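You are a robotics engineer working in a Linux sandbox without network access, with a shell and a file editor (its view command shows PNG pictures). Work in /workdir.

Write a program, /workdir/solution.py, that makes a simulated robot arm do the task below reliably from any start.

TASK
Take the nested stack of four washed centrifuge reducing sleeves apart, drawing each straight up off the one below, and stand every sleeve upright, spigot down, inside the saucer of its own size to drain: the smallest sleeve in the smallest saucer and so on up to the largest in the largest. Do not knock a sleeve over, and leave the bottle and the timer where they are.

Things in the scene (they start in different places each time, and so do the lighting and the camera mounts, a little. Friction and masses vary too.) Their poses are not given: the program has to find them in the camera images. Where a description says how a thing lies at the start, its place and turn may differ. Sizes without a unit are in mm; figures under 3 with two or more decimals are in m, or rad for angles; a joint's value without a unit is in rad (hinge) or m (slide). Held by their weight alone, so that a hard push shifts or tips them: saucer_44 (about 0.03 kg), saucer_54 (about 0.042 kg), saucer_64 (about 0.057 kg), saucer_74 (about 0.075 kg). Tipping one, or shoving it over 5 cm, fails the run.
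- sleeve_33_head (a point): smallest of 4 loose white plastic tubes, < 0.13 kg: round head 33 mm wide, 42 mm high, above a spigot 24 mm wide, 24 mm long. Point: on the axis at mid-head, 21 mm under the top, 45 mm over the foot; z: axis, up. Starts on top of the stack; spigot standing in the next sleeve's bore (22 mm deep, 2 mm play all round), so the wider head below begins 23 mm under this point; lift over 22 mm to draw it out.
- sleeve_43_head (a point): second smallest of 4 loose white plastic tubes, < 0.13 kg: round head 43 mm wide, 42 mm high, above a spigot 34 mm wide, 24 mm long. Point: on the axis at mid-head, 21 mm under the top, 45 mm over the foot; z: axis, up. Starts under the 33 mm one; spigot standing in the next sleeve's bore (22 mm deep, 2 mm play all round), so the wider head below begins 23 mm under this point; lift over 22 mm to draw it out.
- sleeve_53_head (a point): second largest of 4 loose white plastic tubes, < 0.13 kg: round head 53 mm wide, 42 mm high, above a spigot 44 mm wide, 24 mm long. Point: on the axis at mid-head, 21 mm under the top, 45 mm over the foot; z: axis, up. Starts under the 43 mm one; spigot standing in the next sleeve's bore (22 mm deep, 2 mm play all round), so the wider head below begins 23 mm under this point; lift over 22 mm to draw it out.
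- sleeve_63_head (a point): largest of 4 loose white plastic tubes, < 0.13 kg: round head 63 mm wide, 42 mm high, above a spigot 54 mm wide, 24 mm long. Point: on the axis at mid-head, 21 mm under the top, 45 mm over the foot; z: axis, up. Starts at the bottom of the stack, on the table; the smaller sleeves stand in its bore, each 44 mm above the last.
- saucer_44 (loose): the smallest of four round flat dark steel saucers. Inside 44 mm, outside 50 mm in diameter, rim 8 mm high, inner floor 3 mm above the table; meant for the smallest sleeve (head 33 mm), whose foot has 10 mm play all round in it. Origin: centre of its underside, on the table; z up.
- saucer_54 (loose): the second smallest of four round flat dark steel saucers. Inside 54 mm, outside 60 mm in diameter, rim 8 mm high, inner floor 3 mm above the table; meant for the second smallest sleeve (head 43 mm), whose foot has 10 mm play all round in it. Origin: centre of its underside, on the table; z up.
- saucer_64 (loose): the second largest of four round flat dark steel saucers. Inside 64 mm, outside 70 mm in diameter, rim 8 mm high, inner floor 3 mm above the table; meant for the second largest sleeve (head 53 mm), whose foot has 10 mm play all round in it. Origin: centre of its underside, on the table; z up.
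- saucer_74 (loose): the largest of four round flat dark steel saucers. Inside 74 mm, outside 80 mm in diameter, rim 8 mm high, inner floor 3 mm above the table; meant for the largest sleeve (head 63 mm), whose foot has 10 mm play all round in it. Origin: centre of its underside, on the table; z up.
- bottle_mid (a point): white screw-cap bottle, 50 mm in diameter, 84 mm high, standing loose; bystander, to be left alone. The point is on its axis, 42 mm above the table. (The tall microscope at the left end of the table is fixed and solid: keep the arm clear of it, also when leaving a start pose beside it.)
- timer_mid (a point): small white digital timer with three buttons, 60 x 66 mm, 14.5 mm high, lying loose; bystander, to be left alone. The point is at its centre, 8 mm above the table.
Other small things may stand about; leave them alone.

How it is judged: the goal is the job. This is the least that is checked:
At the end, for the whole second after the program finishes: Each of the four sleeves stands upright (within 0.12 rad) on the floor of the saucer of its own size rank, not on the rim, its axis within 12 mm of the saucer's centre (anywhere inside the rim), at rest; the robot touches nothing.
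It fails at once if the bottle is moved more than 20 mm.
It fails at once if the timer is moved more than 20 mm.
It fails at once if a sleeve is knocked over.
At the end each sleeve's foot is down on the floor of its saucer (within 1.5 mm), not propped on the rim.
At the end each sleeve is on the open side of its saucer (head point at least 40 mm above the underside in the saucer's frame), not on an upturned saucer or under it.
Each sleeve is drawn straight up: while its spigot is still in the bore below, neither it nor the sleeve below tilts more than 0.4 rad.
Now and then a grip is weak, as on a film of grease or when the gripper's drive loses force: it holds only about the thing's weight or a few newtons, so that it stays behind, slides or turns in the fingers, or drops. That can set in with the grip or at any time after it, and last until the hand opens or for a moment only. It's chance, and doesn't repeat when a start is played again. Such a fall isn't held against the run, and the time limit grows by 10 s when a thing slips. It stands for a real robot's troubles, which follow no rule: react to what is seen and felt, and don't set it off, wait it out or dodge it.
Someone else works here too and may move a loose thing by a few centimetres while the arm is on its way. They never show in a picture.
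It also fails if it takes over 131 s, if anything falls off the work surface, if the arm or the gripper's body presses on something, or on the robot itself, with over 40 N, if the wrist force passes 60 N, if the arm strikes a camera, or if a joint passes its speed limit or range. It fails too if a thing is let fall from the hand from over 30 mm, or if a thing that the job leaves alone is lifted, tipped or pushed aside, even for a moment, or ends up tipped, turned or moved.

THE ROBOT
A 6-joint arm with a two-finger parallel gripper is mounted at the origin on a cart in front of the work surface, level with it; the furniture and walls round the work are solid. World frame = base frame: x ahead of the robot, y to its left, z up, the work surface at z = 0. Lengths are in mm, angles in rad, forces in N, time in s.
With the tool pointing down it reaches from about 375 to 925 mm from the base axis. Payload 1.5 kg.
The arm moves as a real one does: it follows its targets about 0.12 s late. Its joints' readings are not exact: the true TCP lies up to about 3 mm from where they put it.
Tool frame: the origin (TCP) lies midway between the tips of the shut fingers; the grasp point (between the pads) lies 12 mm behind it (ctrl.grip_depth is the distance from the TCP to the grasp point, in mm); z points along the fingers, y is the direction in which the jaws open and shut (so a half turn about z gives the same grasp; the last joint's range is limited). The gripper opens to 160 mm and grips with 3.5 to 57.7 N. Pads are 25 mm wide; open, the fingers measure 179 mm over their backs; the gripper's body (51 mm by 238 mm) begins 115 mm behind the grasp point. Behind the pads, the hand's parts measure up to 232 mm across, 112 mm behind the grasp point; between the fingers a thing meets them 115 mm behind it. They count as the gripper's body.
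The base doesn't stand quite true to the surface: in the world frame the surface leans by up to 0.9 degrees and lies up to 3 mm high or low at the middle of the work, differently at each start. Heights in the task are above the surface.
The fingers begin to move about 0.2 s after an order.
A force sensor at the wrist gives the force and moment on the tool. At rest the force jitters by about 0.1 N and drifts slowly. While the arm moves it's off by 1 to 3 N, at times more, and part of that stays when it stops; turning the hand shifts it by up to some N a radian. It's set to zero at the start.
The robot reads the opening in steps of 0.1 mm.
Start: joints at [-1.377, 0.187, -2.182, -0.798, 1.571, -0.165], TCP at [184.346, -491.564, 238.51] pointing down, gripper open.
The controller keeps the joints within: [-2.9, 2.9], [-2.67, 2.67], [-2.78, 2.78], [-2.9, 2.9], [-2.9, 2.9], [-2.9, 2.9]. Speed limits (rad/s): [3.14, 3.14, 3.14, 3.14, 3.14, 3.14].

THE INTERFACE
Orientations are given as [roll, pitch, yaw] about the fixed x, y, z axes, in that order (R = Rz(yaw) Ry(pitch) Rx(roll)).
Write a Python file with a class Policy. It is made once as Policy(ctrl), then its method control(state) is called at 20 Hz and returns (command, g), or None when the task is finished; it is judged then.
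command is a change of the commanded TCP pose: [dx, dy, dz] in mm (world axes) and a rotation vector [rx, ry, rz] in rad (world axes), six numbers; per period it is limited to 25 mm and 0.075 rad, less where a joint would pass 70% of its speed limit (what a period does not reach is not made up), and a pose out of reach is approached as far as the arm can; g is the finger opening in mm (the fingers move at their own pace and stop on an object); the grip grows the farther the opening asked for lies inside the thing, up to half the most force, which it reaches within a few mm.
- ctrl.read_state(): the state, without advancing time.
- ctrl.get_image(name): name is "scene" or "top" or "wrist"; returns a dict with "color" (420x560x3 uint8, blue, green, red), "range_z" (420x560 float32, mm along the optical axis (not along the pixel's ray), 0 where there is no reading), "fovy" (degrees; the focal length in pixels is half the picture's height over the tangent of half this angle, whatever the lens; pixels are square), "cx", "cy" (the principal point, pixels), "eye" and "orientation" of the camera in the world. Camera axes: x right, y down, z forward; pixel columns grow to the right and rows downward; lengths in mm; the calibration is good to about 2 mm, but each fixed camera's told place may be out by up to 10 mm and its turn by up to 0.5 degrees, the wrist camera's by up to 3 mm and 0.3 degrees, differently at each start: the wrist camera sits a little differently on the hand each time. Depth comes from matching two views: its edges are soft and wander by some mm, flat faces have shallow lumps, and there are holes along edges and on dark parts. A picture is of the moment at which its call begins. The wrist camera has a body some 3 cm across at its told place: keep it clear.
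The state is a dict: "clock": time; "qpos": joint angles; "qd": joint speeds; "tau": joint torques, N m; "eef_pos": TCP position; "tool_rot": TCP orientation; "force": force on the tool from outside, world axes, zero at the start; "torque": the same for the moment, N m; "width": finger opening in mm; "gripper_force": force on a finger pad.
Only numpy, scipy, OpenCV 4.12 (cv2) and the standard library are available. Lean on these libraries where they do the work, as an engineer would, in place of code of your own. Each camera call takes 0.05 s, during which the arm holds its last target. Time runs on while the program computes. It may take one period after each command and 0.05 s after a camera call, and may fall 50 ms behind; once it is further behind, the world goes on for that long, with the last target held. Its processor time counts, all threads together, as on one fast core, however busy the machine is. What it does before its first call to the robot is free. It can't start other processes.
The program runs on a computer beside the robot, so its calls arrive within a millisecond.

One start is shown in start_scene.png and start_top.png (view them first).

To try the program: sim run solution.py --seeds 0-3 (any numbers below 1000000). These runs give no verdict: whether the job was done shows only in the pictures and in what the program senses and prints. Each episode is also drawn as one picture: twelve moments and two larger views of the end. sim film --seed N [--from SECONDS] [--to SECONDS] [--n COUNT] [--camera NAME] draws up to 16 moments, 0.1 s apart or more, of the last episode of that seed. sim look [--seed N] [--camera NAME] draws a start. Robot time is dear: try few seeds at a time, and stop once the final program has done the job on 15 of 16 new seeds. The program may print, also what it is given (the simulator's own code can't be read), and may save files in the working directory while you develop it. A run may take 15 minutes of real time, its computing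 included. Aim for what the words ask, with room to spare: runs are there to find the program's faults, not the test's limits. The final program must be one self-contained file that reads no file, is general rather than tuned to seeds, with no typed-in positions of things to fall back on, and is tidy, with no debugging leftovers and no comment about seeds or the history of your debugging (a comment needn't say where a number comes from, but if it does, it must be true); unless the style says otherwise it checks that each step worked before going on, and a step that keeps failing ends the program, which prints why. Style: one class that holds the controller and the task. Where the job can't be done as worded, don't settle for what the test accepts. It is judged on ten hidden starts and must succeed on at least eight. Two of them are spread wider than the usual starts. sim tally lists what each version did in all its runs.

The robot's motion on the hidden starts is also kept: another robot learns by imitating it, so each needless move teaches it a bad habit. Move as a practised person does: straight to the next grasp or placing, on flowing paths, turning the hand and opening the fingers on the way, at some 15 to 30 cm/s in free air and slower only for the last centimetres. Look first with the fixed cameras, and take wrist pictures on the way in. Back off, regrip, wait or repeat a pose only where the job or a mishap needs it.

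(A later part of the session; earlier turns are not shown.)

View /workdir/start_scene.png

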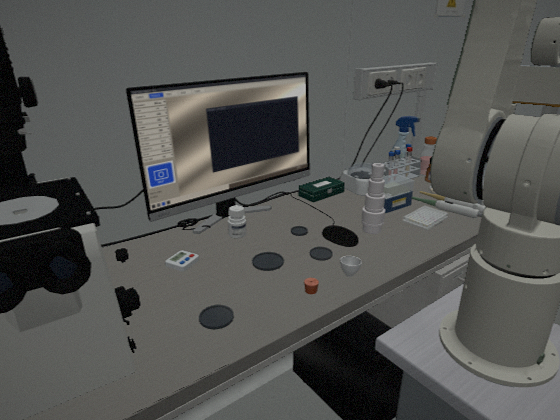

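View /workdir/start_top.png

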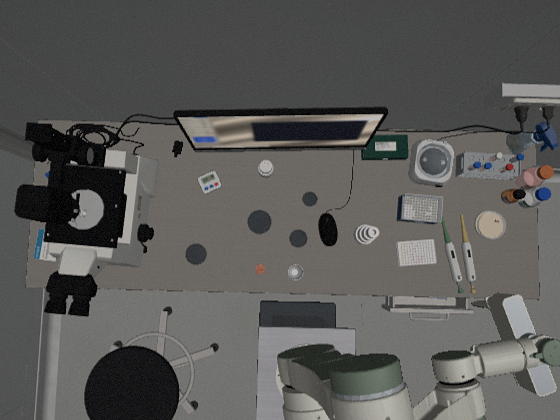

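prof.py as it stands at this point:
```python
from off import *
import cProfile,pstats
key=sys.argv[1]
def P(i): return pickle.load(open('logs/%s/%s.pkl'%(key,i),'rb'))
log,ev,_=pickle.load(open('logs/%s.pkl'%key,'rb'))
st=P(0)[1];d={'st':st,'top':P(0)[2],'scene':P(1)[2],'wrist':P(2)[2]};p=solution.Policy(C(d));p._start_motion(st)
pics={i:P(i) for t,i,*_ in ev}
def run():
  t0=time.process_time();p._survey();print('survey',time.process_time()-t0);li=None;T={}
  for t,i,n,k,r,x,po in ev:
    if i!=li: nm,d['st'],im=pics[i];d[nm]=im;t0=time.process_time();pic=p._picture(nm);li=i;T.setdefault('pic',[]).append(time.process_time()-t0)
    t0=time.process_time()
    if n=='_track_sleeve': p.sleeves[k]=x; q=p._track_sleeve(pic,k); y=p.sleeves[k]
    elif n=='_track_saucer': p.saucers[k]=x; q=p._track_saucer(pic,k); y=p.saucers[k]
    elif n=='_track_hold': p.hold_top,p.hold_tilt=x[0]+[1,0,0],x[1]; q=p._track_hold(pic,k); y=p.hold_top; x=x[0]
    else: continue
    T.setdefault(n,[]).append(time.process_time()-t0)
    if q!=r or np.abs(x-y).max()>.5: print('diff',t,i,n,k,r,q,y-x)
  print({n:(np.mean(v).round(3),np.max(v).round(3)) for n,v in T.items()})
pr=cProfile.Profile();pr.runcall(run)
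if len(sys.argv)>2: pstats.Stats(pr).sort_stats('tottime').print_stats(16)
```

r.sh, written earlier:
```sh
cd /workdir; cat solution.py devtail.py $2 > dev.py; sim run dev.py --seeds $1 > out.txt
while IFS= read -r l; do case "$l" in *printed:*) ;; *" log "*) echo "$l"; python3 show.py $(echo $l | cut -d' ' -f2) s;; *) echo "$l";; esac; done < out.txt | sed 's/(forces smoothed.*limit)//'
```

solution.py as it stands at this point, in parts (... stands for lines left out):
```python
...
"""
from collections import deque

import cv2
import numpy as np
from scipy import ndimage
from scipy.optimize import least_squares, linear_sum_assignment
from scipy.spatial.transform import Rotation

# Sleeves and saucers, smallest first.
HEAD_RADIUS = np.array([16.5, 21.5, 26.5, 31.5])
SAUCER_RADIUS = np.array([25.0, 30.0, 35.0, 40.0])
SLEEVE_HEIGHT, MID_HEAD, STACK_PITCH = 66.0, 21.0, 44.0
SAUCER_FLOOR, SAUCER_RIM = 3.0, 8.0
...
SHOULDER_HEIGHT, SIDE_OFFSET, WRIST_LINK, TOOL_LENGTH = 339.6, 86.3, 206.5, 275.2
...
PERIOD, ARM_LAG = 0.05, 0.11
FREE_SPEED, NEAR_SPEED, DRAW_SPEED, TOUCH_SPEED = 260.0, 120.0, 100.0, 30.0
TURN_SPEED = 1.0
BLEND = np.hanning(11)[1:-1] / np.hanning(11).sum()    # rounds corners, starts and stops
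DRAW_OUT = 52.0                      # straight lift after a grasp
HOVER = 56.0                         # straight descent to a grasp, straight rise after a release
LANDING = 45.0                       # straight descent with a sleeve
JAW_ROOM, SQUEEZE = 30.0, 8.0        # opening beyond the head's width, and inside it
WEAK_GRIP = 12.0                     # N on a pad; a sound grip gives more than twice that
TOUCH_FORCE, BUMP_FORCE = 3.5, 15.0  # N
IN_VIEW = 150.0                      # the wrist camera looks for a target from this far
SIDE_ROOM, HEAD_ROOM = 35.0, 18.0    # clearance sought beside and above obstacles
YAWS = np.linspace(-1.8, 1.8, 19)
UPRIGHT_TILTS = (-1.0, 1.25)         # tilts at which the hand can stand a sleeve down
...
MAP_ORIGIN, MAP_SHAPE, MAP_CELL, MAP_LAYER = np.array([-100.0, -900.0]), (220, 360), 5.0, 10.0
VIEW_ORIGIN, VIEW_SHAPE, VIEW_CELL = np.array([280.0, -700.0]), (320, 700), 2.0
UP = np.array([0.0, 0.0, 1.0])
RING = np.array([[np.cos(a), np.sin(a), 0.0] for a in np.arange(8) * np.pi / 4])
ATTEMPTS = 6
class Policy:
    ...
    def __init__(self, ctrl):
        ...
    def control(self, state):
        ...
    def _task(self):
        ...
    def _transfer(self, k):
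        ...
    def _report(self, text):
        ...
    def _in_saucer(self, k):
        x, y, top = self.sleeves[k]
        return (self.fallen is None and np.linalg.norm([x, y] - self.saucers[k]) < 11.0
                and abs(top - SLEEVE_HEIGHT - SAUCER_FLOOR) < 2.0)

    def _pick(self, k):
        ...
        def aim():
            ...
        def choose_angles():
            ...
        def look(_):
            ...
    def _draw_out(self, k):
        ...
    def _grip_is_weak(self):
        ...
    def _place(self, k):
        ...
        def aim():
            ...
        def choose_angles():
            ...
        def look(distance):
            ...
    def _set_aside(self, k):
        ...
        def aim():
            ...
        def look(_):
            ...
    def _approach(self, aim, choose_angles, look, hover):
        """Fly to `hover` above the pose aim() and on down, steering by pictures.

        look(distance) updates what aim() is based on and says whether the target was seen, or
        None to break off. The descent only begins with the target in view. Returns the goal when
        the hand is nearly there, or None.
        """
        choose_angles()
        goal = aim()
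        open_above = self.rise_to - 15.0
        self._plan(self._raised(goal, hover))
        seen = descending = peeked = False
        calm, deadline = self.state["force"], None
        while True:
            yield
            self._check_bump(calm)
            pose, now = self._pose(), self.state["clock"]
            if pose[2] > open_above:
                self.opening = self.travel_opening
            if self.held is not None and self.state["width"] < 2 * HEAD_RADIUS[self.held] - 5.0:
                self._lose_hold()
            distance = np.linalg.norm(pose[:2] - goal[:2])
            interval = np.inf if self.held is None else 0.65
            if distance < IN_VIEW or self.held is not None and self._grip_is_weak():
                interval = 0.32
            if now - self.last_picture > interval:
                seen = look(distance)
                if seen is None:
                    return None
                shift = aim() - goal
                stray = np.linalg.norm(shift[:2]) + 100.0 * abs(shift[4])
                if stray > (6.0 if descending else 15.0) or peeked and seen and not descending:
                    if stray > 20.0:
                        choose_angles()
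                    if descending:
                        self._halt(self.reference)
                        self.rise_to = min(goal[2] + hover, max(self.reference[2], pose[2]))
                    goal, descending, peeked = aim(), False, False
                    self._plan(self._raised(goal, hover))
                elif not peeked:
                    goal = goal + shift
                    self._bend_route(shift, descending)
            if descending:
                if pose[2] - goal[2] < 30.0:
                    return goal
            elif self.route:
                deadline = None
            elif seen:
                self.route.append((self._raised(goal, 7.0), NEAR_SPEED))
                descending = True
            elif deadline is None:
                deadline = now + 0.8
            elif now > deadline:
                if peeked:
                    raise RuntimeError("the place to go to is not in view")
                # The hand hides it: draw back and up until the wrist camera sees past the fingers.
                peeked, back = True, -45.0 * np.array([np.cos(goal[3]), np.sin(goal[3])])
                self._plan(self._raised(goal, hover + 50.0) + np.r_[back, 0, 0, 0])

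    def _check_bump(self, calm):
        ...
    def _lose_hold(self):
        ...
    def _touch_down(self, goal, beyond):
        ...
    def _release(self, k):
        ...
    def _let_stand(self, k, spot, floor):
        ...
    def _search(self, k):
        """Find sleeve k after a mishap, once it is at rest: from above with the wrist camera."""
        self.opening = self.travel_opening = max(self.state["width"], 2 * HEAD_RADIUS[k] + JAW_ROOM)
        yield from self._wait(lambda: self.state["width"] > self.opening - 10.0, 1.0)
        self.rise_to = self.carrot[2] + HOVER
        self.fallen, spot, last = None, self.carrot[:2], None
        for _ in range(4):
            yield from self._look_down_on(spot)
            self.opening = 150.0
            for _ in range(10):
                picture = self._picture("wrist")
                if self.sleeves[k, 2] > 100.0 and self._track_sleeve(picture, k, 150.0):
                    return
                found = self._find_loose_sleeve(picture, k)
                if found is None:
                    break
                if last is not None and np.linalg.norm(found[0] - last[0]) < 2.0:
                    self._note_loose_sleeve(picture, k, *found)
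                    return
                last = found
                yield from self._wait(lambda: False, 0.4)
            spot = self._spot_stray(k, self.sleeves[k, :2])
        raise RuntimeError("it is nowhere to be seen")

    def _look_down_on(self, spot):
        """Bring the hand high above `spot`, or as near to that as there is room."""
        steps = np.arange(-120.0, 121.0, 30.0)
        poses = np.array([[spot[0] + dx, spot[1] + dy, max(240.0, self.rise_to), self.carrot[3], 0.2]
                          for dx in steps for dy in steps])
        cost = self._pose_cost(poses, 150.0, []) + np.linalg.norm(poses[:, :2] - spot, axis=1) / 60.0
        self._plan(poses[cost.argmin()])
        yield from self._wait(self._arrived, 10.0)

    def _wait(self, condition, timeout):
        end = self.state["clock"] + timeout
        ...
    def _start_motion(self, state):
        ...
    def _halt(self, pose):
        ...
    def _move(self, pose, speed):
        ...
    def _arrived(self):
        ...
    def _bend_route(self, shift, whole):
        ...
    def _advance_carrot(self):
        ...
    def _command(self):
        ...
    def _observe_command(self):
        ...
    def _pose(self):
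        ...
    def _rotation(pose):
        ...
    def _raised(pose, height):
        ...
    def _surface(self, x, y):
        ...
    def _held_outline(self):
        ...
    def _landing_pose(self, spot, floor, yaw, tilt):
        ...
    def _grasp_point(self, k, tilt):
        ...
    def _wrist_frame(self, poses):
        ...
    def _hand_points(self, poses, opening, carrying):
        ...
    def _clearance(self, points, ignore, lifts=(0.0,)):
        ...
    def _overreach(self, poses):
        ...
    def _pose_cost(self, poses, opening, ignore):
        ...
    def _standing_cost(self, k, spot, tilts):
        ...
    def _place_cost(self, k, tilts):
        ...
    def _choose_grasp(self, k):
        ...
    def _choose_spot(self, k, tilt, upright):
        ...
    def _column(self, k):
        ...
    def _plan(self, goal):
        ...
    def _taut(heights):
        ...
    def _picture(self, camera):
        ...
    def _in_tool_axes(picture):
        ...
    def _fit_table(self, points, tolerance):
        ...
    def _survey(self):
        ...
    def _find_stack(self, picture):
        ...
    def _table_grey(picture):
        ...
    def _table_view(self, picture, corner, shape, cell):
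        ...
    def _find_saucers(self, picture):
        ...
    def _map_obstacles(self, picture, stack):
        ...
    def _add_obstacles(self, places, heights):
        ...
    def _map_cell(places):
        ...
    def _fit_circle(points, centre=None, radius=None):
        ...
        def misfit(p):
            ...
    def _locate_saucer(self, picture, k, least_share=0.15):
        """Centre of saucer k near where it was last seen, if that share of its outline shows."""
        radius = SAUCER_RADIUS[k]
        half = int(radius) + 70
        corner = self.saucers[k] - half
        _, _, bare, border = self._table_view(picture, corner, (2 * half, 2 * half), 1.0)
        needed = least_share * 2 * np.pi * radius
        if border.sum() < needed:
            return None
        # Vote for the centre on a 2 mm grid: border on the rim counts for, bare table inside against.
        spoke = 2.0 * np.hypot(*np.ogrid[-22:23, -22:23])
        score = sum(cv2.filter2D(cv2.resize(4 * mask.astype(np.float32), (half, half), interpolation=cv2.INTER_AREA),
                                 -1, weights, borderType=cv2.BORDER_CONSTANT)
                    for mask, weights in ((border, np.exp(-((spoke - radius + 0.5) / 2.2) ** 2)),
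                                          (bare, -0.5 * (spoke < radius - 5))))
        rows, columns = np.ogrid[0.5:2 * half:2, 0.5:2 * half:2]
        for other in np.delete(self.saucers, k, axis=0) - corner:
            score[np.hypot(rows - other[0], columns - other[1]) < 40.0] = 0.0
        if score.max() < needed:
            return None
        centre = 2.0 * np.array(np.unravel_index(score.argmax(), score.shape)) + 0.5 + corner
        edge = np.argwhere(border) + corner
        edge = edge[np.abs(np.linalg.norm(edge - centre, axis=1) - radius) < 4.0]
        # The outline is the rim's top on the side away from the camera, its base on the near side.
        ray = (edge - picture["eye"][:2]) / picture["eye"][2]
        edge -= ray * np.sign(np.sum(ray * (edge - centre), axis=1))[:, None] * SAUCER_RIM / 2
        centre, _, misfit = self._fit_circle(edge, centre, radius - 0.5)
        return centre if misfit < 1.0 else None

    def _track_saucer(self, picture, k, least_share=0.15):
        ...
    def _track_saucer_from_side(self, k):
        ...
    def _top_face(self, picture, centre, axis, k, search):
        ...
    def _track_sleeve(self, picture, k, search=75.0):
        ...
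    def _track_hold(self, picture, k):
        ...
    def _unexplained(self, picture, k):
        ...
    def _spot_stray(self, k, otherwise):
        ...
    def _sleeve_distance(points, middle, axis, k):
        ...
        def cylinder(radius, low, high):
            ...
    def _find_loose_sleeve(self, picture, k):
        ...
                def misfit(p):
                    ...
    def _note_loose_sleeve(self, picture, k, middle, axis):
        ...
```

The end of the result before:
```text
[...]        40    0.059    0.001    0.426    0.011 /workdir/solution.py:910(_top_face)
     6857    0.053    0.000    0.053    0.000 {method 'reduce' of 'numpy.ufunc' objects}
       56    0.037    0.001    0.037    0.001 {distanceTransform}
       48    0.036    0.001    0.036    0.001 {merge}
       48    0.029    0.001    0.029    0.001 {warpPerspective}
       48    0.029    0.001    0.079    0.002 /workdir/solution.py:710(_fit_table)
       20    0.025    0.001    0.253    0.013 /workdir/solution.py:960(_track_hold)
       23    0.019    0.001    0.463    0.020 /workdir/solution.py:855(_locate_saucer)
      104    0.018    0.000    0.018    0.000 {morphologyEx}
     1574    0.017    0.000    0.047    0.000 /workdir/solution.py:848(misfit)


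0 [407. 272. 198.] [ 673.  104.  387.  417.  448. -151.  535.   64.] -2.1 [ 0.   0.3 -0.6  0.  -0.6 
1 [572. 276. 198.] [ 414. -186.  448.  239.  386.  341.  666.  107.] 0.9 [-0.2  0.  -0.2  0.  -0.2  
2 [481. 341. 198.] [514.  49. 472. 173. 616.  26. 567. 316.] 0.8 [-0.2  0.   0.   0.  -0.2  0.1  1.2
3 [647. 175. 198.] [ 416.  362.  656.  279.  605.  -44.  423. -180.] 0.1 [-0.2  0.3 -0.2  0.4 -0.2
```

```bash
cd /workdir; python3 - <<'E'
s=open('solution.py').read()
i=s.index("        score = sum(cv2.filter2D");j=s.index("        rows, columns = np.ogrid[0.5")
s=s[:i]+'''        rim, inside = np.exp(-((spoke - radius + 0.5) / 2.2) ** 2), -0.5 * (spoke < radius - 5)
        score = sum(fftconvolve(mask.reshape(half, 2, half, 2).sum(axis=(1, 3)), weights, "same")
                    for mask, weights in ((border, rim), (bare, inside)))
'''+s[j:]
s=s.replace("from scipy.spatial","from scipy.signal import fftconvolve\nfrom scipy.spatial")
open('solution.py','w').write(s)
E
python3 prof.py 4110_1028 | grep -v track_sleeve\ ; cat > drop.py <<'E'

_D=Policy
class Policy(_D):
    """Test rig only: lets go of one sleeve in mid-carry, to exercise the recovery."""
    t0=None;which=None
    def control(s,st):
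        r=super().control(st)
        if r is None: return r
        if s.which is None:
            h=int(abs(s.pics[0][2]['eye'][0]*10)); s.which=h%4; s.dist=60+h//4%5*15
        if s.t0 is None and s.held==s.which and np.linalg.norm(st['eef_pos'][:2]-s.sleeves[s.which,:2])>s.dist:
            s.t0=st['clock']; print('test drop',s.which,round(s.t0,2),st['eef_pos'].round())
        if s.t0 is not None and st['clock']-s.t0<.25: return r[0],2*HEAD_RADIUS[s.which]+2
        return r
E
bash r.sh 6,7 drop.py
```

```text
survey 0.385476336
{'pic': (np.float64(0.009), np.float64(0.012)), '_track_saucer': (np.float64(0.018), np.float64(0.024)), '_track_sleeve': (np.float64(0.021), np.float64(0.042)), '_track_hold': (np.float64(0.021), np.float64(0.024))}
seed 6: ran (129.39 s, 0.44 s of it while the program computed)
  peaks : {'wrist_N': 4.2, 'joint_speed': 0.67}
    test drop 0 6.16 [622.  83. 185.]
      6.8 s: the 33 mm sleeve: it has slipped out of the fingers
    log 3944_1019 skew 1.0
  grasps [array([0.2, 0.3]), array([-2.07, -0.8 ])]
  hold 6.41 10 0 [  4.49  -0.   -15.94] 0.3 [620.01  55.47 152.06   0.35   0.3 ]
  unseen 6.41 10 _track_saucer 0 [618.98  21.36] [620.01  55.47 152.06   0.35   0.3 ]
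  6.41 11 _track_saucer_from_side 0 True [618.98  21.36] [620.01  55.47 152.06   0.35   0.3 ]
  8.46 13 _find_loose_sleeve 0 (array([541.58,  26.46,  20.53]), array([-0.47, -0.88, -0.  ])) None [619.26  23.18 239.94   0.4    0.21]
  8.89 14 _find_loose_sleeve 0 (array([542.55,  28.06,  20.15]), array([-0.48, -0.88, -0.01])) None [619.01  23.58 238.66   0.4    0.2 ]

  weak [(6.41, 0.0), (6.56, 0.0), (6.61, 0.0)] [(6.71, 0.0)] 5 maxcpu [0.41 0.83 1.67]
seed 7: ran (36.24 s, 0.34 s of it while the program computed)
  peaks : {'wrist_N': 7.49, 'joint_speed': 0.3}
      4.8 s: the 33 mm sleeve is not held firmly; gripping it again
      8.8 s: the 33 mm sleeve stands in its saucer
     15.4 s: the 43 mm sleeve stands in its saucer
     21.7 s: the 53 mm sleeve stands in its saucer
    test drop 3 26.15 [522.  31.  92.]
     26.8 s: the 63 mm sleeve: it has slipped out of the fingers
     33.9 s: the 63 mm sleeve stands in its saucer
    log 3827_1146 skew -0.5
  grasps [array([-0.2,  0. ]), array([0. , 0.4]), array([0., 0.]), array([-0.2,  0. ]), array([-0.2,  0. ])]
  placed 0 [-0.65 -0.  ] 68.4;  unseen 14.25 23 _track_saucer 1 [659.08 147.45] [657.87 147.67  78.65   0.     0.4 ]
  14.25 24 _track_saucer_from_side 1 True [659.08 147.45] [657.87 147.67  78.65   0.     0.4 ]
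  placed 1 [0.97 0.2 ] 68.5;  placed 2 [0.42 0.95] 68.4;  hold 26.40 42 3 [  0.11  -0.   -16.04] 0.0 [553.52 -10.44 103.32  -0.2   -0.  ]
  28.40 43 _find_loose_sleeve 3 (array([580.63, -21.23,  46.3 ]), array([ 0.  , -0.01,  1.  ])) None [605.49 -79.59 239.11  -0.2    0.2 ]
  28.82 44 _find_loose_sleeve 3 (array([583.39, -19.08,  46.2 ]), array([-0.02, -0.01,  1.  ])) None [604.88 -79.65 239.61  -0.2    0.2 ]
  29.24 45 _find_loose_sleeve 3 (array([583.62, -18.54,  46.17]), array([-0.  , -0.02,  1.  ])) None [604.81 -79.63 239.58  -0.2    0.2 ]
  moved 29.24 45 _track_sleeve 3 [466.96 108.05  65.25] [583.35 -21.32  64.66] [604.81 -79.63 239.58  -0.2    0.2 ]
  hold 31.99 50 3 [ -0.1    0.   -20.42] 0.0 [584.41 -20.66  64.58  -0.2    0.  ]
  placed 3 [-0.   -0.02] 68.4;
  weak [(4.45, 16.2), (26.4, 0.0), (26.5, 0.0)] [(26.7, 0.0)] 7 maxcpu [0.77 0.95 0.99]
seed 6 drawn, picture: /workdir/pics/film_39_6.png
seed 7 drawn, picture: /workdir/pics/film_39_7.png
2 run
```

```bash
cd /workdir; python3 show.py 3944_1019 l 8.8 16 | awk 'NR%4==0'| cut -c1-140
```

View /workdir/pics/film_39_6.png

```text
9.16 [621.46  24.58 227.72] [618.8   22.79 240.04   0.38   0.19] 63.0 118.4 0.0 [-1.   -0.4  -0.03] 0.001 None
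9.36 [619.52  22.68 226.54] [614.58  17.49 240.38   0.26   0.14] 63.0 144.2 0.0 [-0.76 -0.69 -0.57] 0.002 None
9.56 [614.34  16.86 227.33] [608.41  10.57 240.88   0.07   0.07] 63.0 108.0 0.0 [-0.95 -0.52 -0.18] 0.001 None
9.76 [607.78  10.26 228.5 ] [602.28   4.96 241.38  -0.11  -0.01] 63.0 68.6 0.0 [-1.06 -0.36  0.44] 0.001 None
9.96 [600.8    5.99 229.09] [596.24   0.7  241.88  -0.3   -0.08] 63.0 63.1 0.0 [-1.33  0.23 -0.03] 0.002 None
10.16 [594.18   1.93 230.59] [590.28  -2.21 242.38  -0.48  -0.16] 63.0 63.1 0.0 [-0.17  0.05  0.74] 0.003 None
10.36 [587.55  -0.48 231.21] [584.4   -3.76 242.84  -0.67  -0.23] 63.0 63.1 0.0 [-0.97  0.49  0.16] 0.002 None
10.56 [581.45  -1.33 231.57] [578.59  -3.96 237.63  -0.85  -0.31] 63.0 63.1 0.0 [-0.24  0.1   0.66] 0.001 None
10.76 [577.12  -0.91 225.01] [572.88  -2.81 217.52  -1.04  -0.38] 63.0 63.1 0.0 [-0.14 -0.8   1.04] 0.002 None
10.96 [570.29   1.47 202.9 ] [567.24  -0.3  193.98  -1.22  -0.46] 63.0 63.1 0.0 [-0.28  0.01  0.91] 0.001 None
11.16 [565.32   4.96 179.63] [561.68   3.55 170.43  -1.41  -0.53] 63.0 63.1 0.0 [ 0.85 -0.1   1.06] 0.001 None
11.36 [561.07   9.63 156.67] [556.2    8.76 146.89  -1.6   -0.61] 63.0 63.1 0.0 [-0.09 -0.23  0.43] 0.001 None
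11.56 [557.46  15.34 133.82] [550.81  15.33 123.34  -1.78  -0.68] 63.0 63.1 0.0 [ 0.19 -0.34  1.19] 0.001 None
11.76 [554.5   21.97 111.02] [545.61  23.03 100.31  -1.96  -0.76] 63.0 63.1 0.0 [1.2  0.07 1.07] 0.001 None
11.96 [549.61  29.51  87.22] [542.76  27.71  87.6   -2.06  -0.8 ] 63.0 63.1 0.0 [-0.2  -1.19 -0.17] 0.002 None
12.16 [545.7   34.23  74.62] [542.55  28.06  86.67  -2.07  -0.8 ] 63.0 63.1 0.0 [-0.28 -0.19 -0.55] 0.001 None
12.36 [547.26  34.75  78.88] [542.55  28.06  86.67  -2.07  -0.8 ] 63.0 63.1 0.0 [ 0.38 -0.93  0.89] 0.002 None
12.56 [546.19  35.21  79.74] [542.55  28.06  86.67  -2.07  -0.8 ] 63.0 63.1 0.0 [ 0.46 -0.55  0.7 ] 0.001 None
12.76 [545.84  35.31  79.71] [542.55  28.06  86.67  -2.07  -0.8 ] 63.0 63.1 0.0 [ 0.52 -0.59  0.65] 0.001 None
12.96 [545.75  35.36  79.56] [542.55  28.06  86.67  -2.07  -0.8 ] 63.0 63.1 0.0 [ 0.74 -0.58  0.49] 0.001 None
13.16 [545.58  35.45  79.2 ] [542.55  28.06  86.67  -2.07  -0.8 ] 63.0 63.1 0.0 [ 0.43 -0.64  0.34] 0.001 None
13.36 [545.47  35.33  78.95] [542.55  28.06  86.67  -2.07  -0.8 ] 63.0 63.1 0.0 [ 0.44 -0.63  0.42] 0.001 None
13.56 [545.83  35.13  78.94] [542.55  28.06  86.67  -2.07  -0.8 ] 63.0 63.1 0.0 [ 0.56 -0.75  0.38] 0.002 None
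13.76 [545.92  35.48  78.77] [542.55  28.06  86.67  -2.07  -0.8 ] 63.0 63.1 0.0 [ 0.36 -0.73  0.45] 0.001 None
13.96 [545.99  35.59  78.69] [542.55  28.06  86.67  -2.07  -0.8 ] 63.0 63.1 0.0 [ 0.41 -0.65  0.28] 0.001 None
14.16 [546.06  35.57  78.64] [542.55  28.06  86.67  -2.07  -0.8 ] 63.0 63.1 0.0 [ 0.53 -0.6   0.52] 0.001 None
14.36 [546.1   35.54  78.6 ] [542.55  28.06  86.67  -2.07  -0.8 ] 63.0 63.1 0.0 [ 0.41 -0.75  0.51] 0.001 None
14.56 [546.15  35.51  78.57] [542.55  28.06  86.67  -2.07  -0.8 ] 63.0 63.1 0.0 [ 0.36 -0.6   0.68] 0.001 None
14.76 [546.18  35.49  78.55] [542.55  28.06  86.67  -2.07  -0.8 ] 63.0 63.1 0.0 [ 0.4  -0.56  0.65] 0.001 None
14.96 [546.23  35.46  78.58] [542.55  28.06  86.67  -2.07  -0.8 ] 63.0 63.1 0.0 [ 0.17 -0.58  0.63] 0.001 None
15.16 [546.36  35.39  78.75] [542.55  28.06  86.67  -2.07  -0.8 ] 63.0 63.1 0.0 [ 0.61 -0.45  0.77] 0.001 None
15.36 [546.4   35.37  78.78] [542.55  28.06  86.67  -2.07  -0.8 ] 63.0 63.1 0.0 [ 0.49 -0.49  0.6 ] 0.001 None
15.56 [546.42  35.36  78.77] [542.55  28.06  86.67  -2.07  -0.8 ] 63.0 63.1 0.0 [ 0.39 -0.58  0.72] 0.001 None
15.76 [546.41  35.36  78.73] [542.55  28.06  86.67  -2.07  -0.8 ] 63.0 63.1 0.0 [ 0.33 -0.54  0.48] 0.001 None
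15.96 [546.43  35.35  78.73] [542.55  28.06  86.67  -2.07  -0.8 ] 63.0 63.1 0.0 [ 0.56 -0.6   0.44] 0.001 None
```

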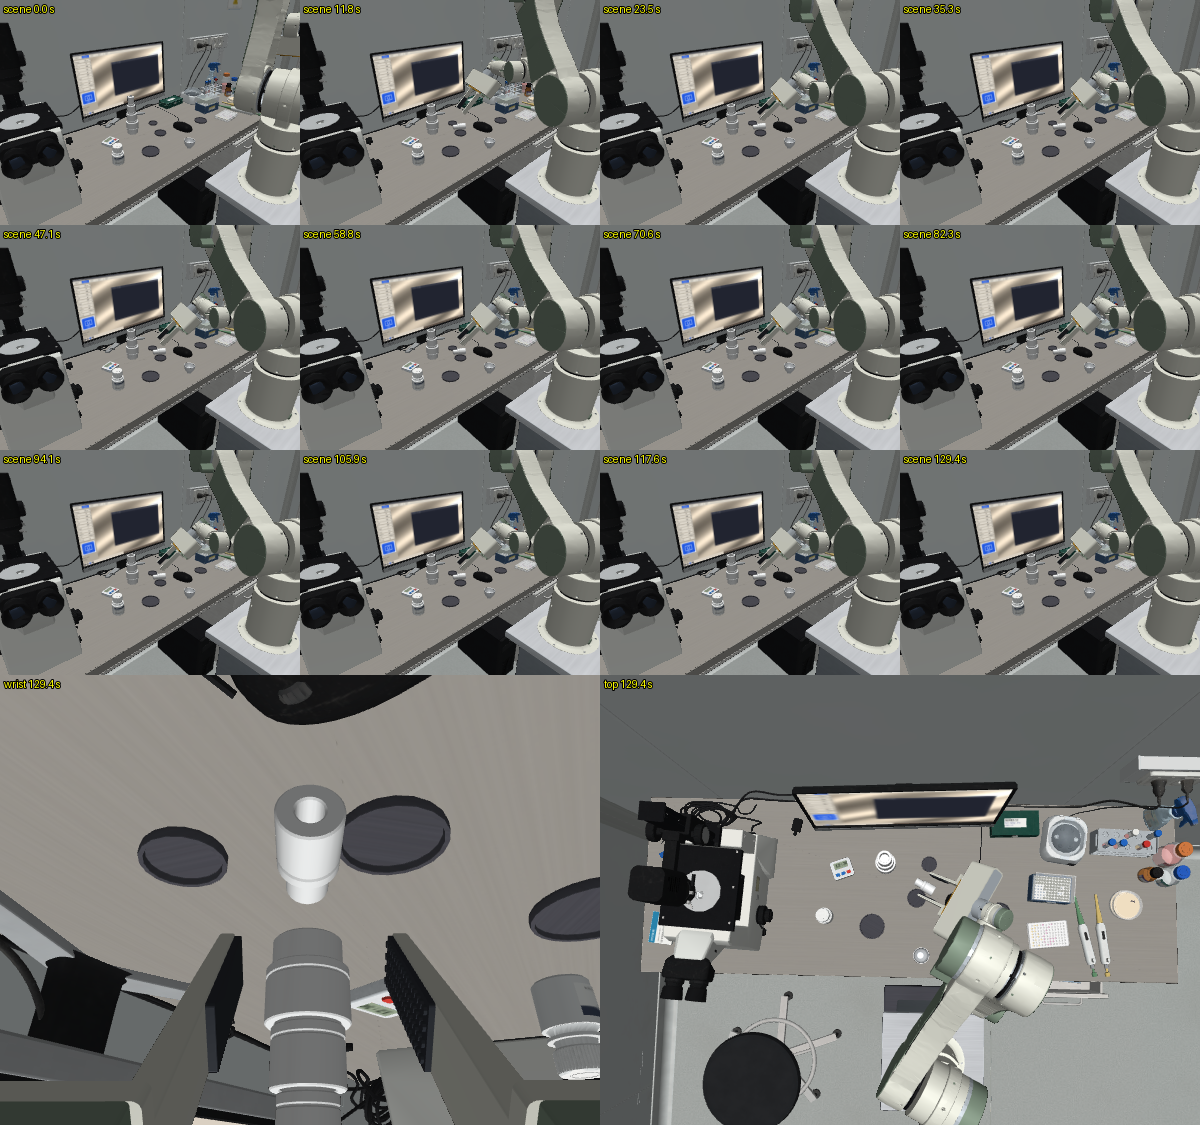

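```bash
cd /workdir; python3 - <<'E'
s=open('solution.py').read()
def rep(a,b):
    global s
    assert s.count(a)==1,a
    s=s.replace(a,b)
rep('''        calm, deadline = self.state["force"], None
        while True:
''','''        calm, deadline, started = self.state["force"], None, self.state["clock"]
        last_look = self.last_picture
        while self.state["clock"] < started + 15.0:
''')
rep('''            if now - self.last_picture > interval:
                seen = look(distance)
''','''            if now - last_look > interval:
                seen, last_look = look(distance), now
''')
rep('''+ np.r_[back, 0, 0, 0])
''','''+ np.r_[back, 0, 0, 0])
        raise RuntimeError("the hand did not get there")
''')
rep("abs(top - SLEEVE_HEIGHT - SAUCER_FLOOR) < 2.0","-2.0 < top - SLEEVE_HEIGHT - SAUCER_FLOOR < 1.3")
rep('''            self.opening = 150.0
''','')
rep('''        self._plan(poses[cost.argmin()])
        yield from self._wait(self._arrived, 10.0)
''','''        self._plan(poses[cost.argmin()])
        yield from self._wait(lambda: self.reference[2] > 200.0, 10.0)
        self.opening = 150.0
        yield from self._wait(lambda: self._arrived() and self.state["width"] > 130.0, 10.0)
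''')
rep('''"""Bring the hand high above `spot`, or as near to that as there is room."""''','''"""Bring the hand high above `spot`, or as near as there is room, fingers out of the view."""''')
open('solution.py','w').write(s)
E
bash r.sh 6,9,11,12,14,15 drop.py | grep -v -e unseen -e from_side
```

```text
seed 6: ran (40.14 s, 0.34 s of it while the program computed)
  peaks : {'wrist_N': 9.37, 'joint_speed': 0.69}
    test drop 0 6.1 [622.  83. 185.]
      6.7 s: the 33 mm sleeve: it has slipped out of the fingers
     18.6 s: the 33 mm sleeve stands in its saucer
     24.6 s: the 43 mm sleeve stands in its saucer
     31.1 s: the 53 mm sleeve stands in its saucer
     37.9 s: the 63 mm sleeve stands in its saucer
    log 3944_1019 skew 0.9
  grasps [array([0.2, 0.3]), array([-2.01, -0.8 ]), array([0. , 0.1]), array([0. , 0.1]), array([0.4, 0.1])]
  hold 6.35 10 0 [  4.3   -0.   -16.07] 0.3 [620.15  55.31 151.96   0.35   0.3 ]
  8.65 13 _find_loose_sleeve 0 (array([542.93,  26.61,  20.18]), array([-0.41, -0.91, -0.01])) None [618.46  23.28 238.52   0.4    0.2 ]
  9.07 14 _find_loose_sleeve 0 (array([542.86,  26.82,  20.14]), array([-0.42, -0.91, -0.  ])) None [619.64  23.61 238.85   0.4    0.2 ]
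  hold 13.70 15 0 [ 22.9    0.   -10.61] 0.72 [541.94  26.63  49.81  -2.01  -0.8 ]
  placed 0 [0.68 0.15] 68.7;  placed 1 [0.24 0.17] 68.5;  hold 29.25 48 2 [  0.21  -0.   -15.96] 0.1 [523.71 -72.33 129.05  -0.     0.1 ]
  placed 3 [-0.    0.09] 68.6;
  weak [(6.35, 0.0), (6.5, 0.0), (6.55, 0.0)] [(28.8, 8.5)] 7 maxcpu [0.45 0.63 0.74]
seed 9: ran (36.21 s, 0.36 s of it while the program computed)
  peaks : {'wrist_N': 9.96, 'joint_speed': 0.49}; upsets: ['saucer_44 was moved 22 mm at 6.4 s']
      8.4 s: the 33 mm sleeve stands in its saucer
     14.6 s: the 43 mm sleeve stands in its saucer
     20.5 s: the 53 mm sleeve stands in its saucer
    test drop 3 24.75 [568. 190.  82.]
     25.4 s: the 63 mm sleeve: it has slipped out of the fingers
     34.1 s: the 63 mm sleeve stands in its saucer
    log 3867_1288 skew 1.4
  grasps [array([-0.2,  0.2]), array([-0.2,  0.2]), array([0. , 0.2]), array([0.2, 0.2]), array([-0.74,  0.6 ])]
  moved 6.50 9 _track_saucer 0 [443.63 102.68] [424.57  92.02] [529.22 130.41 164.28  -0.2    0.21]
  placed 1 [0.   1.01] 69.1;  placed 2 [0.34 0.06] 69.0;  27.15 45 _find_loose_sleeve 3 (array([467.16, 217.24,  34.52]), array([-0.71,  0.68,  0.19])) None [467.56 216.12 239.87   0.2    0.2 ]
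  27.56 46 _find_loose_sleeve 3 (array([466.66, 216.33,  34.31]), array([-0.72,  0.66,  0.18])) None [468.91 216.55 238.8    0.2    0.2 ]
  hold 30.61 47 3 [-14.86  -0.   -14.84] -0.79 [465.81 216.29  53.51  -0.74   0.6 ]
  moved 32.01 54 _track_saucer 3 [470.49 216.27] [477.87 198.19] [467.2  208.62  86.1   -0.67  -0.12]
  placed 3 [ 6.3  -2.45] 68.1;
  weak [(25.0, 0.0), (25.05, 0.0), (25.1, 0.0)] [(25.25, 3.1)] 6 maxcpu [0.22 0.31 0.43]
seed 11: ran (38.14 s, 1.84 s of it while the program computed)
  peaks : {'wrist_N': 8.01, 'joint_speed': 0.5}
      7.9 s: the 33 mm sleeve stands in its saucer
     12.4 s: the 43 mm sleeve is not held firmly; gripping it again
     16.2 s: the 43 mm sleeve stands in its saucer
     23.3 s: the 53 mm sleeve stands in its saucer
    test drop 3 27.63 [ 443. -102.   91.]
     28.2 s: the 63 mm sleeve: it has slipped out of the fingers
     30.4 s: the 63 mm sleeve: there is no room to grip it where it has fallen
     31.9 s: the 63 mm sleeve: there is no room to grip it where it has fallen
     33.3 s: the 63 mm sleeve: there is no room to grip it where it has fallen
     34.7 s: the 63 mm sleeve: there is no room to grip it where it has fallen
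     36.6 s: the 63 mm sleeve: there is no room to grip it where it has fallen
    Stopped: the 63 mm sleeve is not in its saucer after 6 attempts
    log 3623_1287 skew 1.2
  grasps [array([-0.2,  0. ]), array([-0.2,  0. ]), array([1.2, 0.3]), array([-0.8,  0.1])]
  placed 0 [0.43 0.63] 68.7;  placed 1 [0.63 0.5 ] 68.6;  placed 2 [0.38 0.43] 68.5;  hold 28.03 43 3 [-12.14  -0.     3.34] -0.11 [501.61 -33.76 101.18  -0.59   0.1 ]
  29.93 44 _find_loose_sleeve 3 (array([511.39,  49.53,  29.97]), array([-0.89, -0.43,  0.17])) None [540.06   6.9  239.53  -0.52   0.2 ]
  30.35 45 _find_loose_sleeve 3 (array([510.81,  49.91,  30.39]), array([-0.89, -0.43,  0.18])) None [540.35   7.21 239.2   -0.52   0.2 ]
  31.49 46 _find_loose_sleeve 3 (array([510.22,  49.24,  30.29]), array([-0.88, -0.44,  0.18])) None [541.06   7.22 294.42  -0.52   0.21]
  31.92 47 _find_loose_sleeve 3 (array([510.14,  48.9 ,  30.11]), array([-0.88, -0.44,  0.17])) None [540.11   7.27 295.65  -0.52   0.2 ]
  32.89 48 _find_loose_sleeve 3 (array([511.39,  49.01,  29.54]), array([-0.88, -0.45,  0.16])) None [540.96   7.02 350.23  -0.52   0.2 ]
  33.33 49 _find_loose_sleeve 3 (array([510.43,  48.62,  29.88]), array([-0.87, -0.45,  0.18])) None [540.01   6.93 351.6   -0.52   0.2 ]
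  34.27 50 _find_loose_sleeve 3 (array([510.47,  47.68,  29.74]), array([-0.89, -0.43,  0.18])) None [540.91   6.85 406.49  -0.52   0.2 ]
  34.68 51 _find_loose_sleeve 3 (array([510.23,  47.96,  29.9 ]), array([-0.87, -0.46,  0.19])) None [539.9    6.94 407.7   -0.52   0.2 ]
  35.75 52 _find_loose_sleeve 3 (array([511.48,  48.84,  29.75]), array([-0.87, -0.45,  0.19])) None [540.83   6.84 462.37  -0.52   0.2 ]
  36.20 53 _find_loose_sleeve 3 (array([508.15,  46.77,  30.57]), array([-0.88, -0.43,  0.21])) None [539.9    6.94 463.75  -0.52   0.2 ]
  36.62 54 _find_loose_sleeve 3 (array([509.16,  47.81,  30.54]), array([-0.87, -0.45,  0.21])) None [540.01   7.11 463.98  -0.52   0.2 ]

  weak [(12.08, 12.1), (27.88, 0.0), (27.93, 0.0)] [(28.13, 0.0)] 6 maxcpu [0.63 0.65 0.72]
seed 12: ran (38.55 s, 0.65 s of it while the program computed)
  peaks : {'wrist_N': 8.26, 'joint_speed': 0.4}
    test drop 0 5.4 [588.  78. 209.]
      6.0 s: the 33 mm sleeve: it has slipped out of the fingers
     17.1 s: the 33 mm sleeve stands in its saucer
     23.6 s: the 43 mm sleeve stands in its saucer
     30.1 s: the 53 mm sleeve stands in its saucer
     36.4 s: the 63 mm sleeve stands in its saucer
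    log 3600_1263 skew -0.2
  grasps [array([-0.4,  0. ]), array([-1.43, -0.8 ]), array([0., 0.]), array([0., 0.]), array([-0.4,  0.4])]
  hold 5.75 9 0 [-0.33 -0.    9.34] 0.0 [590.43 146.58 186.66  -0.4    0.  ]
  7.55 10 _find_loose_sleeve 0 (array([475.98, 286.78,  18.94]), array([ 0.14, -0.99,  0.01])) None [591.51 208.04 240.36  -0.4    0.2 ]
  7.99 11 _find_loose_sleeve 0 (array([508.07, 291.29,  18.89]), array([ 0.12, -0.99,  0.01])) None [591.79 207.6  239.57  -0.4    0.2 ]
  8.43 12 _find_loose_sleeve 0 (array([532.46, 293.61,  19.47]), array([ 0.12, -0.99,  0.01])) None [591.68 207.75 239.51  -0.4    0.2 ]
  8.86 13 _find_loose_sleeve 0 (array([547.54, 296.52,  19.57]), array([ 0.13, -0.99,  0.01])) None [591.67 207.78 239.51  -0.4    0.2 ]
  9.28 14 _find_loose_sleeve 0 (array([555.07, 297.11,  19.5 ]), array([ 0.12, -0.99,  0.01])) None [591.67 207.78 239.51  -0.4    0.2 ]
  9.73 15 _find_loose_sleeve 0 (array([556.68, 296.67,  19.87]), array([ 0.14, -0.99,  0.01])) None [591.67 207.78 239.51  -0.4    0.2 ]
  hold 13.25 16 0 [ 23.64  -0.   -11.07] 0.65 [556.29 296.3   48.76  -1.43  -0.8 ]
  placed 3 [0.38 0.76] 68.5;
  weak [(5.7, 0.0), (5.75, 0.0), (5.85, 0.0)] [(5.9, 0.0)] 4 maxcpu [0.4  0.5  0.55]
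seed 14: ran (31.12 s, 1.02 s of it while the program computed)
  peaks : {'wrist_N': 8.43, 'joint_speed': 0.24}
      5.0 s: the 33 mm sleeve is not held firmly; gripping it again
      8.6 s: the 33 mm sleeve stands in its saucer
     15.2 s: the 43 mm sleeve stands in its saucer
    test drop 2 19.75 [514. 145. 114.]
     20.4 s: the 53 mm sleeve: it has slipped out of the fingers
     23.1 s: the 53 mm sleeve: there is no room to grip it where it has fallen
     24.4 s: the 53 mm sleeve: there is no room to grip it where it has fallen
     25.8 s: the 53 mm sleeve: there is no room to grip it where it has fallen
     27.5 s: the 53 mm sleeve: there is no room to grip it where it has fallen
     29.6 s: the 53 mm sleeve: there is no room to grip it where it has fallen
    Stopped: the 53 mm sleeve is not in its saucer after 6 attempts
    log 3610_1306 skew 0.6
  grasps [array([-0.2,  0. ]), array([-0.2,  0. ]), array([-0.2,  0.1])]
  placed 0 [-0.75  0.56] 68.8;  placed 1 [ 0.43 -0.29] 68.7;  22.20 33 _find_loose_sleeve 2 (array([580.98,  67.31,  26.11]), array([ 0.72, -0.69,  0.  ])) None [614.85 130.62 239.06  -0.2    0.2 ]
  22.62 34 _find_loose_sleeve 2 (array([582.91,  65.27,  26.4 ]), array([ 0.73, -0.69,  0.01])) None [615.3  131.11 239.19  -0.2    0.2 ]
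  23.06 35 _find_loose_sleeve 2 (array([582.67,  66.3 ,  26.32]), array([ 0.72, -0.69,  0.01])) None [615.39 131.11 239.33  -0.2    0.2 ]
  23.99 36 _find_loose_sleeve 2 (array([581.87,  67.1 ,  25.84]), array([ 0.71, -0.71,  0.01])) None [616.33 131.26 294.85  -0.2    0.21]
  24.44 37 _find_loose_sleeve 2 (array([581.69,  67.53,  25.93]), array([ 0.72, -0.69,  0.01])) None [615.2  131.12 295.66  -0.2    0.2 ]
  25.38 38 _find_loose_sleeve 2 (array([581.89,  66.71,  25.8 ]), array([ 0.69, -0.72, -0.  ])) None [616.26 130.76 350.58  -0.2    0.2 ]
  25.78 39 _find_loose_sleeve 2 (array([581.72,  67.14,  25.78]), array([ 0.71, -0.71,  0.  ])) None [615.17 130.63 351.48  -0.2    0.2 ]
  26.70 40 _find_loose_sleeve 2 (array([580.62,  68.18,  25.51]), array([ 0.68, -0.73,  0.02])) None [616.18 130.79 406.59  -0.2    0.2 ]
  27.12 41 _find_loose_sleeve 2 (array([581.32,  66.25,  25.26]), array([ 0.68, -0.73,  0.  ])) None [615.16 130.68 407.56  -0.2    0.2 ]
  27.52 42 _find_loose_sleeve 2 (array([581.38,  66.91,  25.49]), array([ 0.69, -0.72,  0.02])) None [615.36 130.69 407.88  -0.2    0.2 ]
  28.38 43 _find_loose_sleeve 2 (array([581.75,  66.94,  25.01]), array([ 0.67, -0.74,  0.01])) None [616.09 130.78 462.54  -0.2    0.2 ]
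  28.80 44 _find_loose_sleeve 2 (array([582.86,  65.24,  25.05]), array([ 0.67, -0.74,  0.01])) None [615.05 130.81 463.48  -0.2    0.2 ]
  29.23 45 _find_loose_sleeve 2 (array([579.48,  67.09,  24.99]), array([ 0.66, -0.75, -0.  ])) None [615.27 130.89 463.94  -0.2    0.2 ]
  29.65 46 _find_loose_sleeve 2 (array([581.33,  67.04,  25.21]), array([ 0.69, -0.72,  0.02])) None [615.28 130.89 463.97  -0.2    0.2 ]

  weak [(4.6, 16.2), (20.0, 0.0), (20.05, 0.0)] [(20.25, 0.0)] 7 maxcpu [0.55 0.56 0.62]
seed 15: ran (37.04 s, 0.19 s of it while the program computed)
  peaks : {'wrist_N': 8.82, 'joint_speed': 0.41}
    test drop 0 6.5 [495. 193. 201.]
      6.8 s: the 33 mm sleeve cannot be placed with this hold; setting it down
      7.1 s: the 33 mm sleeve: it has slipped out of the fingers
     14.6 s: the 33 mm sleeve stands in its saucer
     22.2 s: the 43 mm sleeve stands in its saucer
     29.3 s: the 53 mm sleeve stands in its saucer
     34.9 s: the 63 mm sleeve stands in its saucer
    log 3744_876 skew -2.9
  grasps [array([0. , 0.3]), array([0. , 0.3]), array([-0.2,  0.1]), array([-0.2,  0. ]), array([0.4, 0. ])]
  hold 6.75 10 0 [  4.85   0.   -15.98] 0.3 [525.65 157.86 191.77   0.     0.3 ]
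  6.75 10 _choose_spot 0 (array([555.95,  79.74]), np.float64(0.19999999999999996)) None [525.65 157.86 191.77   0.     0.3 ]
  8.75 11 _find_loose_sleeve 0 (array([547.84, 137.87,  47.32]), array([-0.03, -0.03,  1.  ])) None [569.13  96.25 239.64   0.06   0.2 ]
  9.18 12 _find_loose_sleeve 0 (array([547.61, 137.57,  47.29]), array([-0.04, -0.01,  1.  ])) None [570.46  96.73 239.25   0.06   0.2 ]
  moved 9.18 12 _track_sleeve 0 [430.01 260.67 196.03] [545.42 136.22  64.59] [570.46  96.73 239.25   0.06   0.2 ]
  hold 11.94 17 0 [  6.37   0.   -19.14] 0.3 [544.37 136.93  65.34  -0.     0.3 ]
  moved 12.39 18 _track_saucer 0 [656.58  17.44] [657.2   11.74] [549.85 116.2   97.01   0.     0.3 ]
  placed 0 [ 0.54 -0.2 ] 68.2;  placed 1 [ 0.24 -0.49] 68.1;  moved 27.24 41 _track_saucer 2 [596.49 248.91] [601.67 246.22] [453.2  261.   140.94  -0.22   0.  ]
  placed 2 [ 0.63 -0.26] 68.0;  placed 3 [ 0.21 -0.12] 68.0;
  weak [(6.75, 0.0), (6.85, 0.0), (6.9, 0.0)] [(7.05, 0.0)] 6 maxcpu [0.09 0.3  0.57]
seed 6 drawn, picture: /workdir/pics/film_45_6.png
seed 9 drawn, picture: /workdir/pics/film_45_9.png
seed 11 drawn, picture: /workdir/pics/film_45_11.png
seed 12 drawn, picture: /workdir/pics/film_45_12.png
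seed 14 drawn, picture: /workdir/pics/film_45_14.png
seed 15 drawn, picture: /workdir/pics/film_45_15.png
6 run
```

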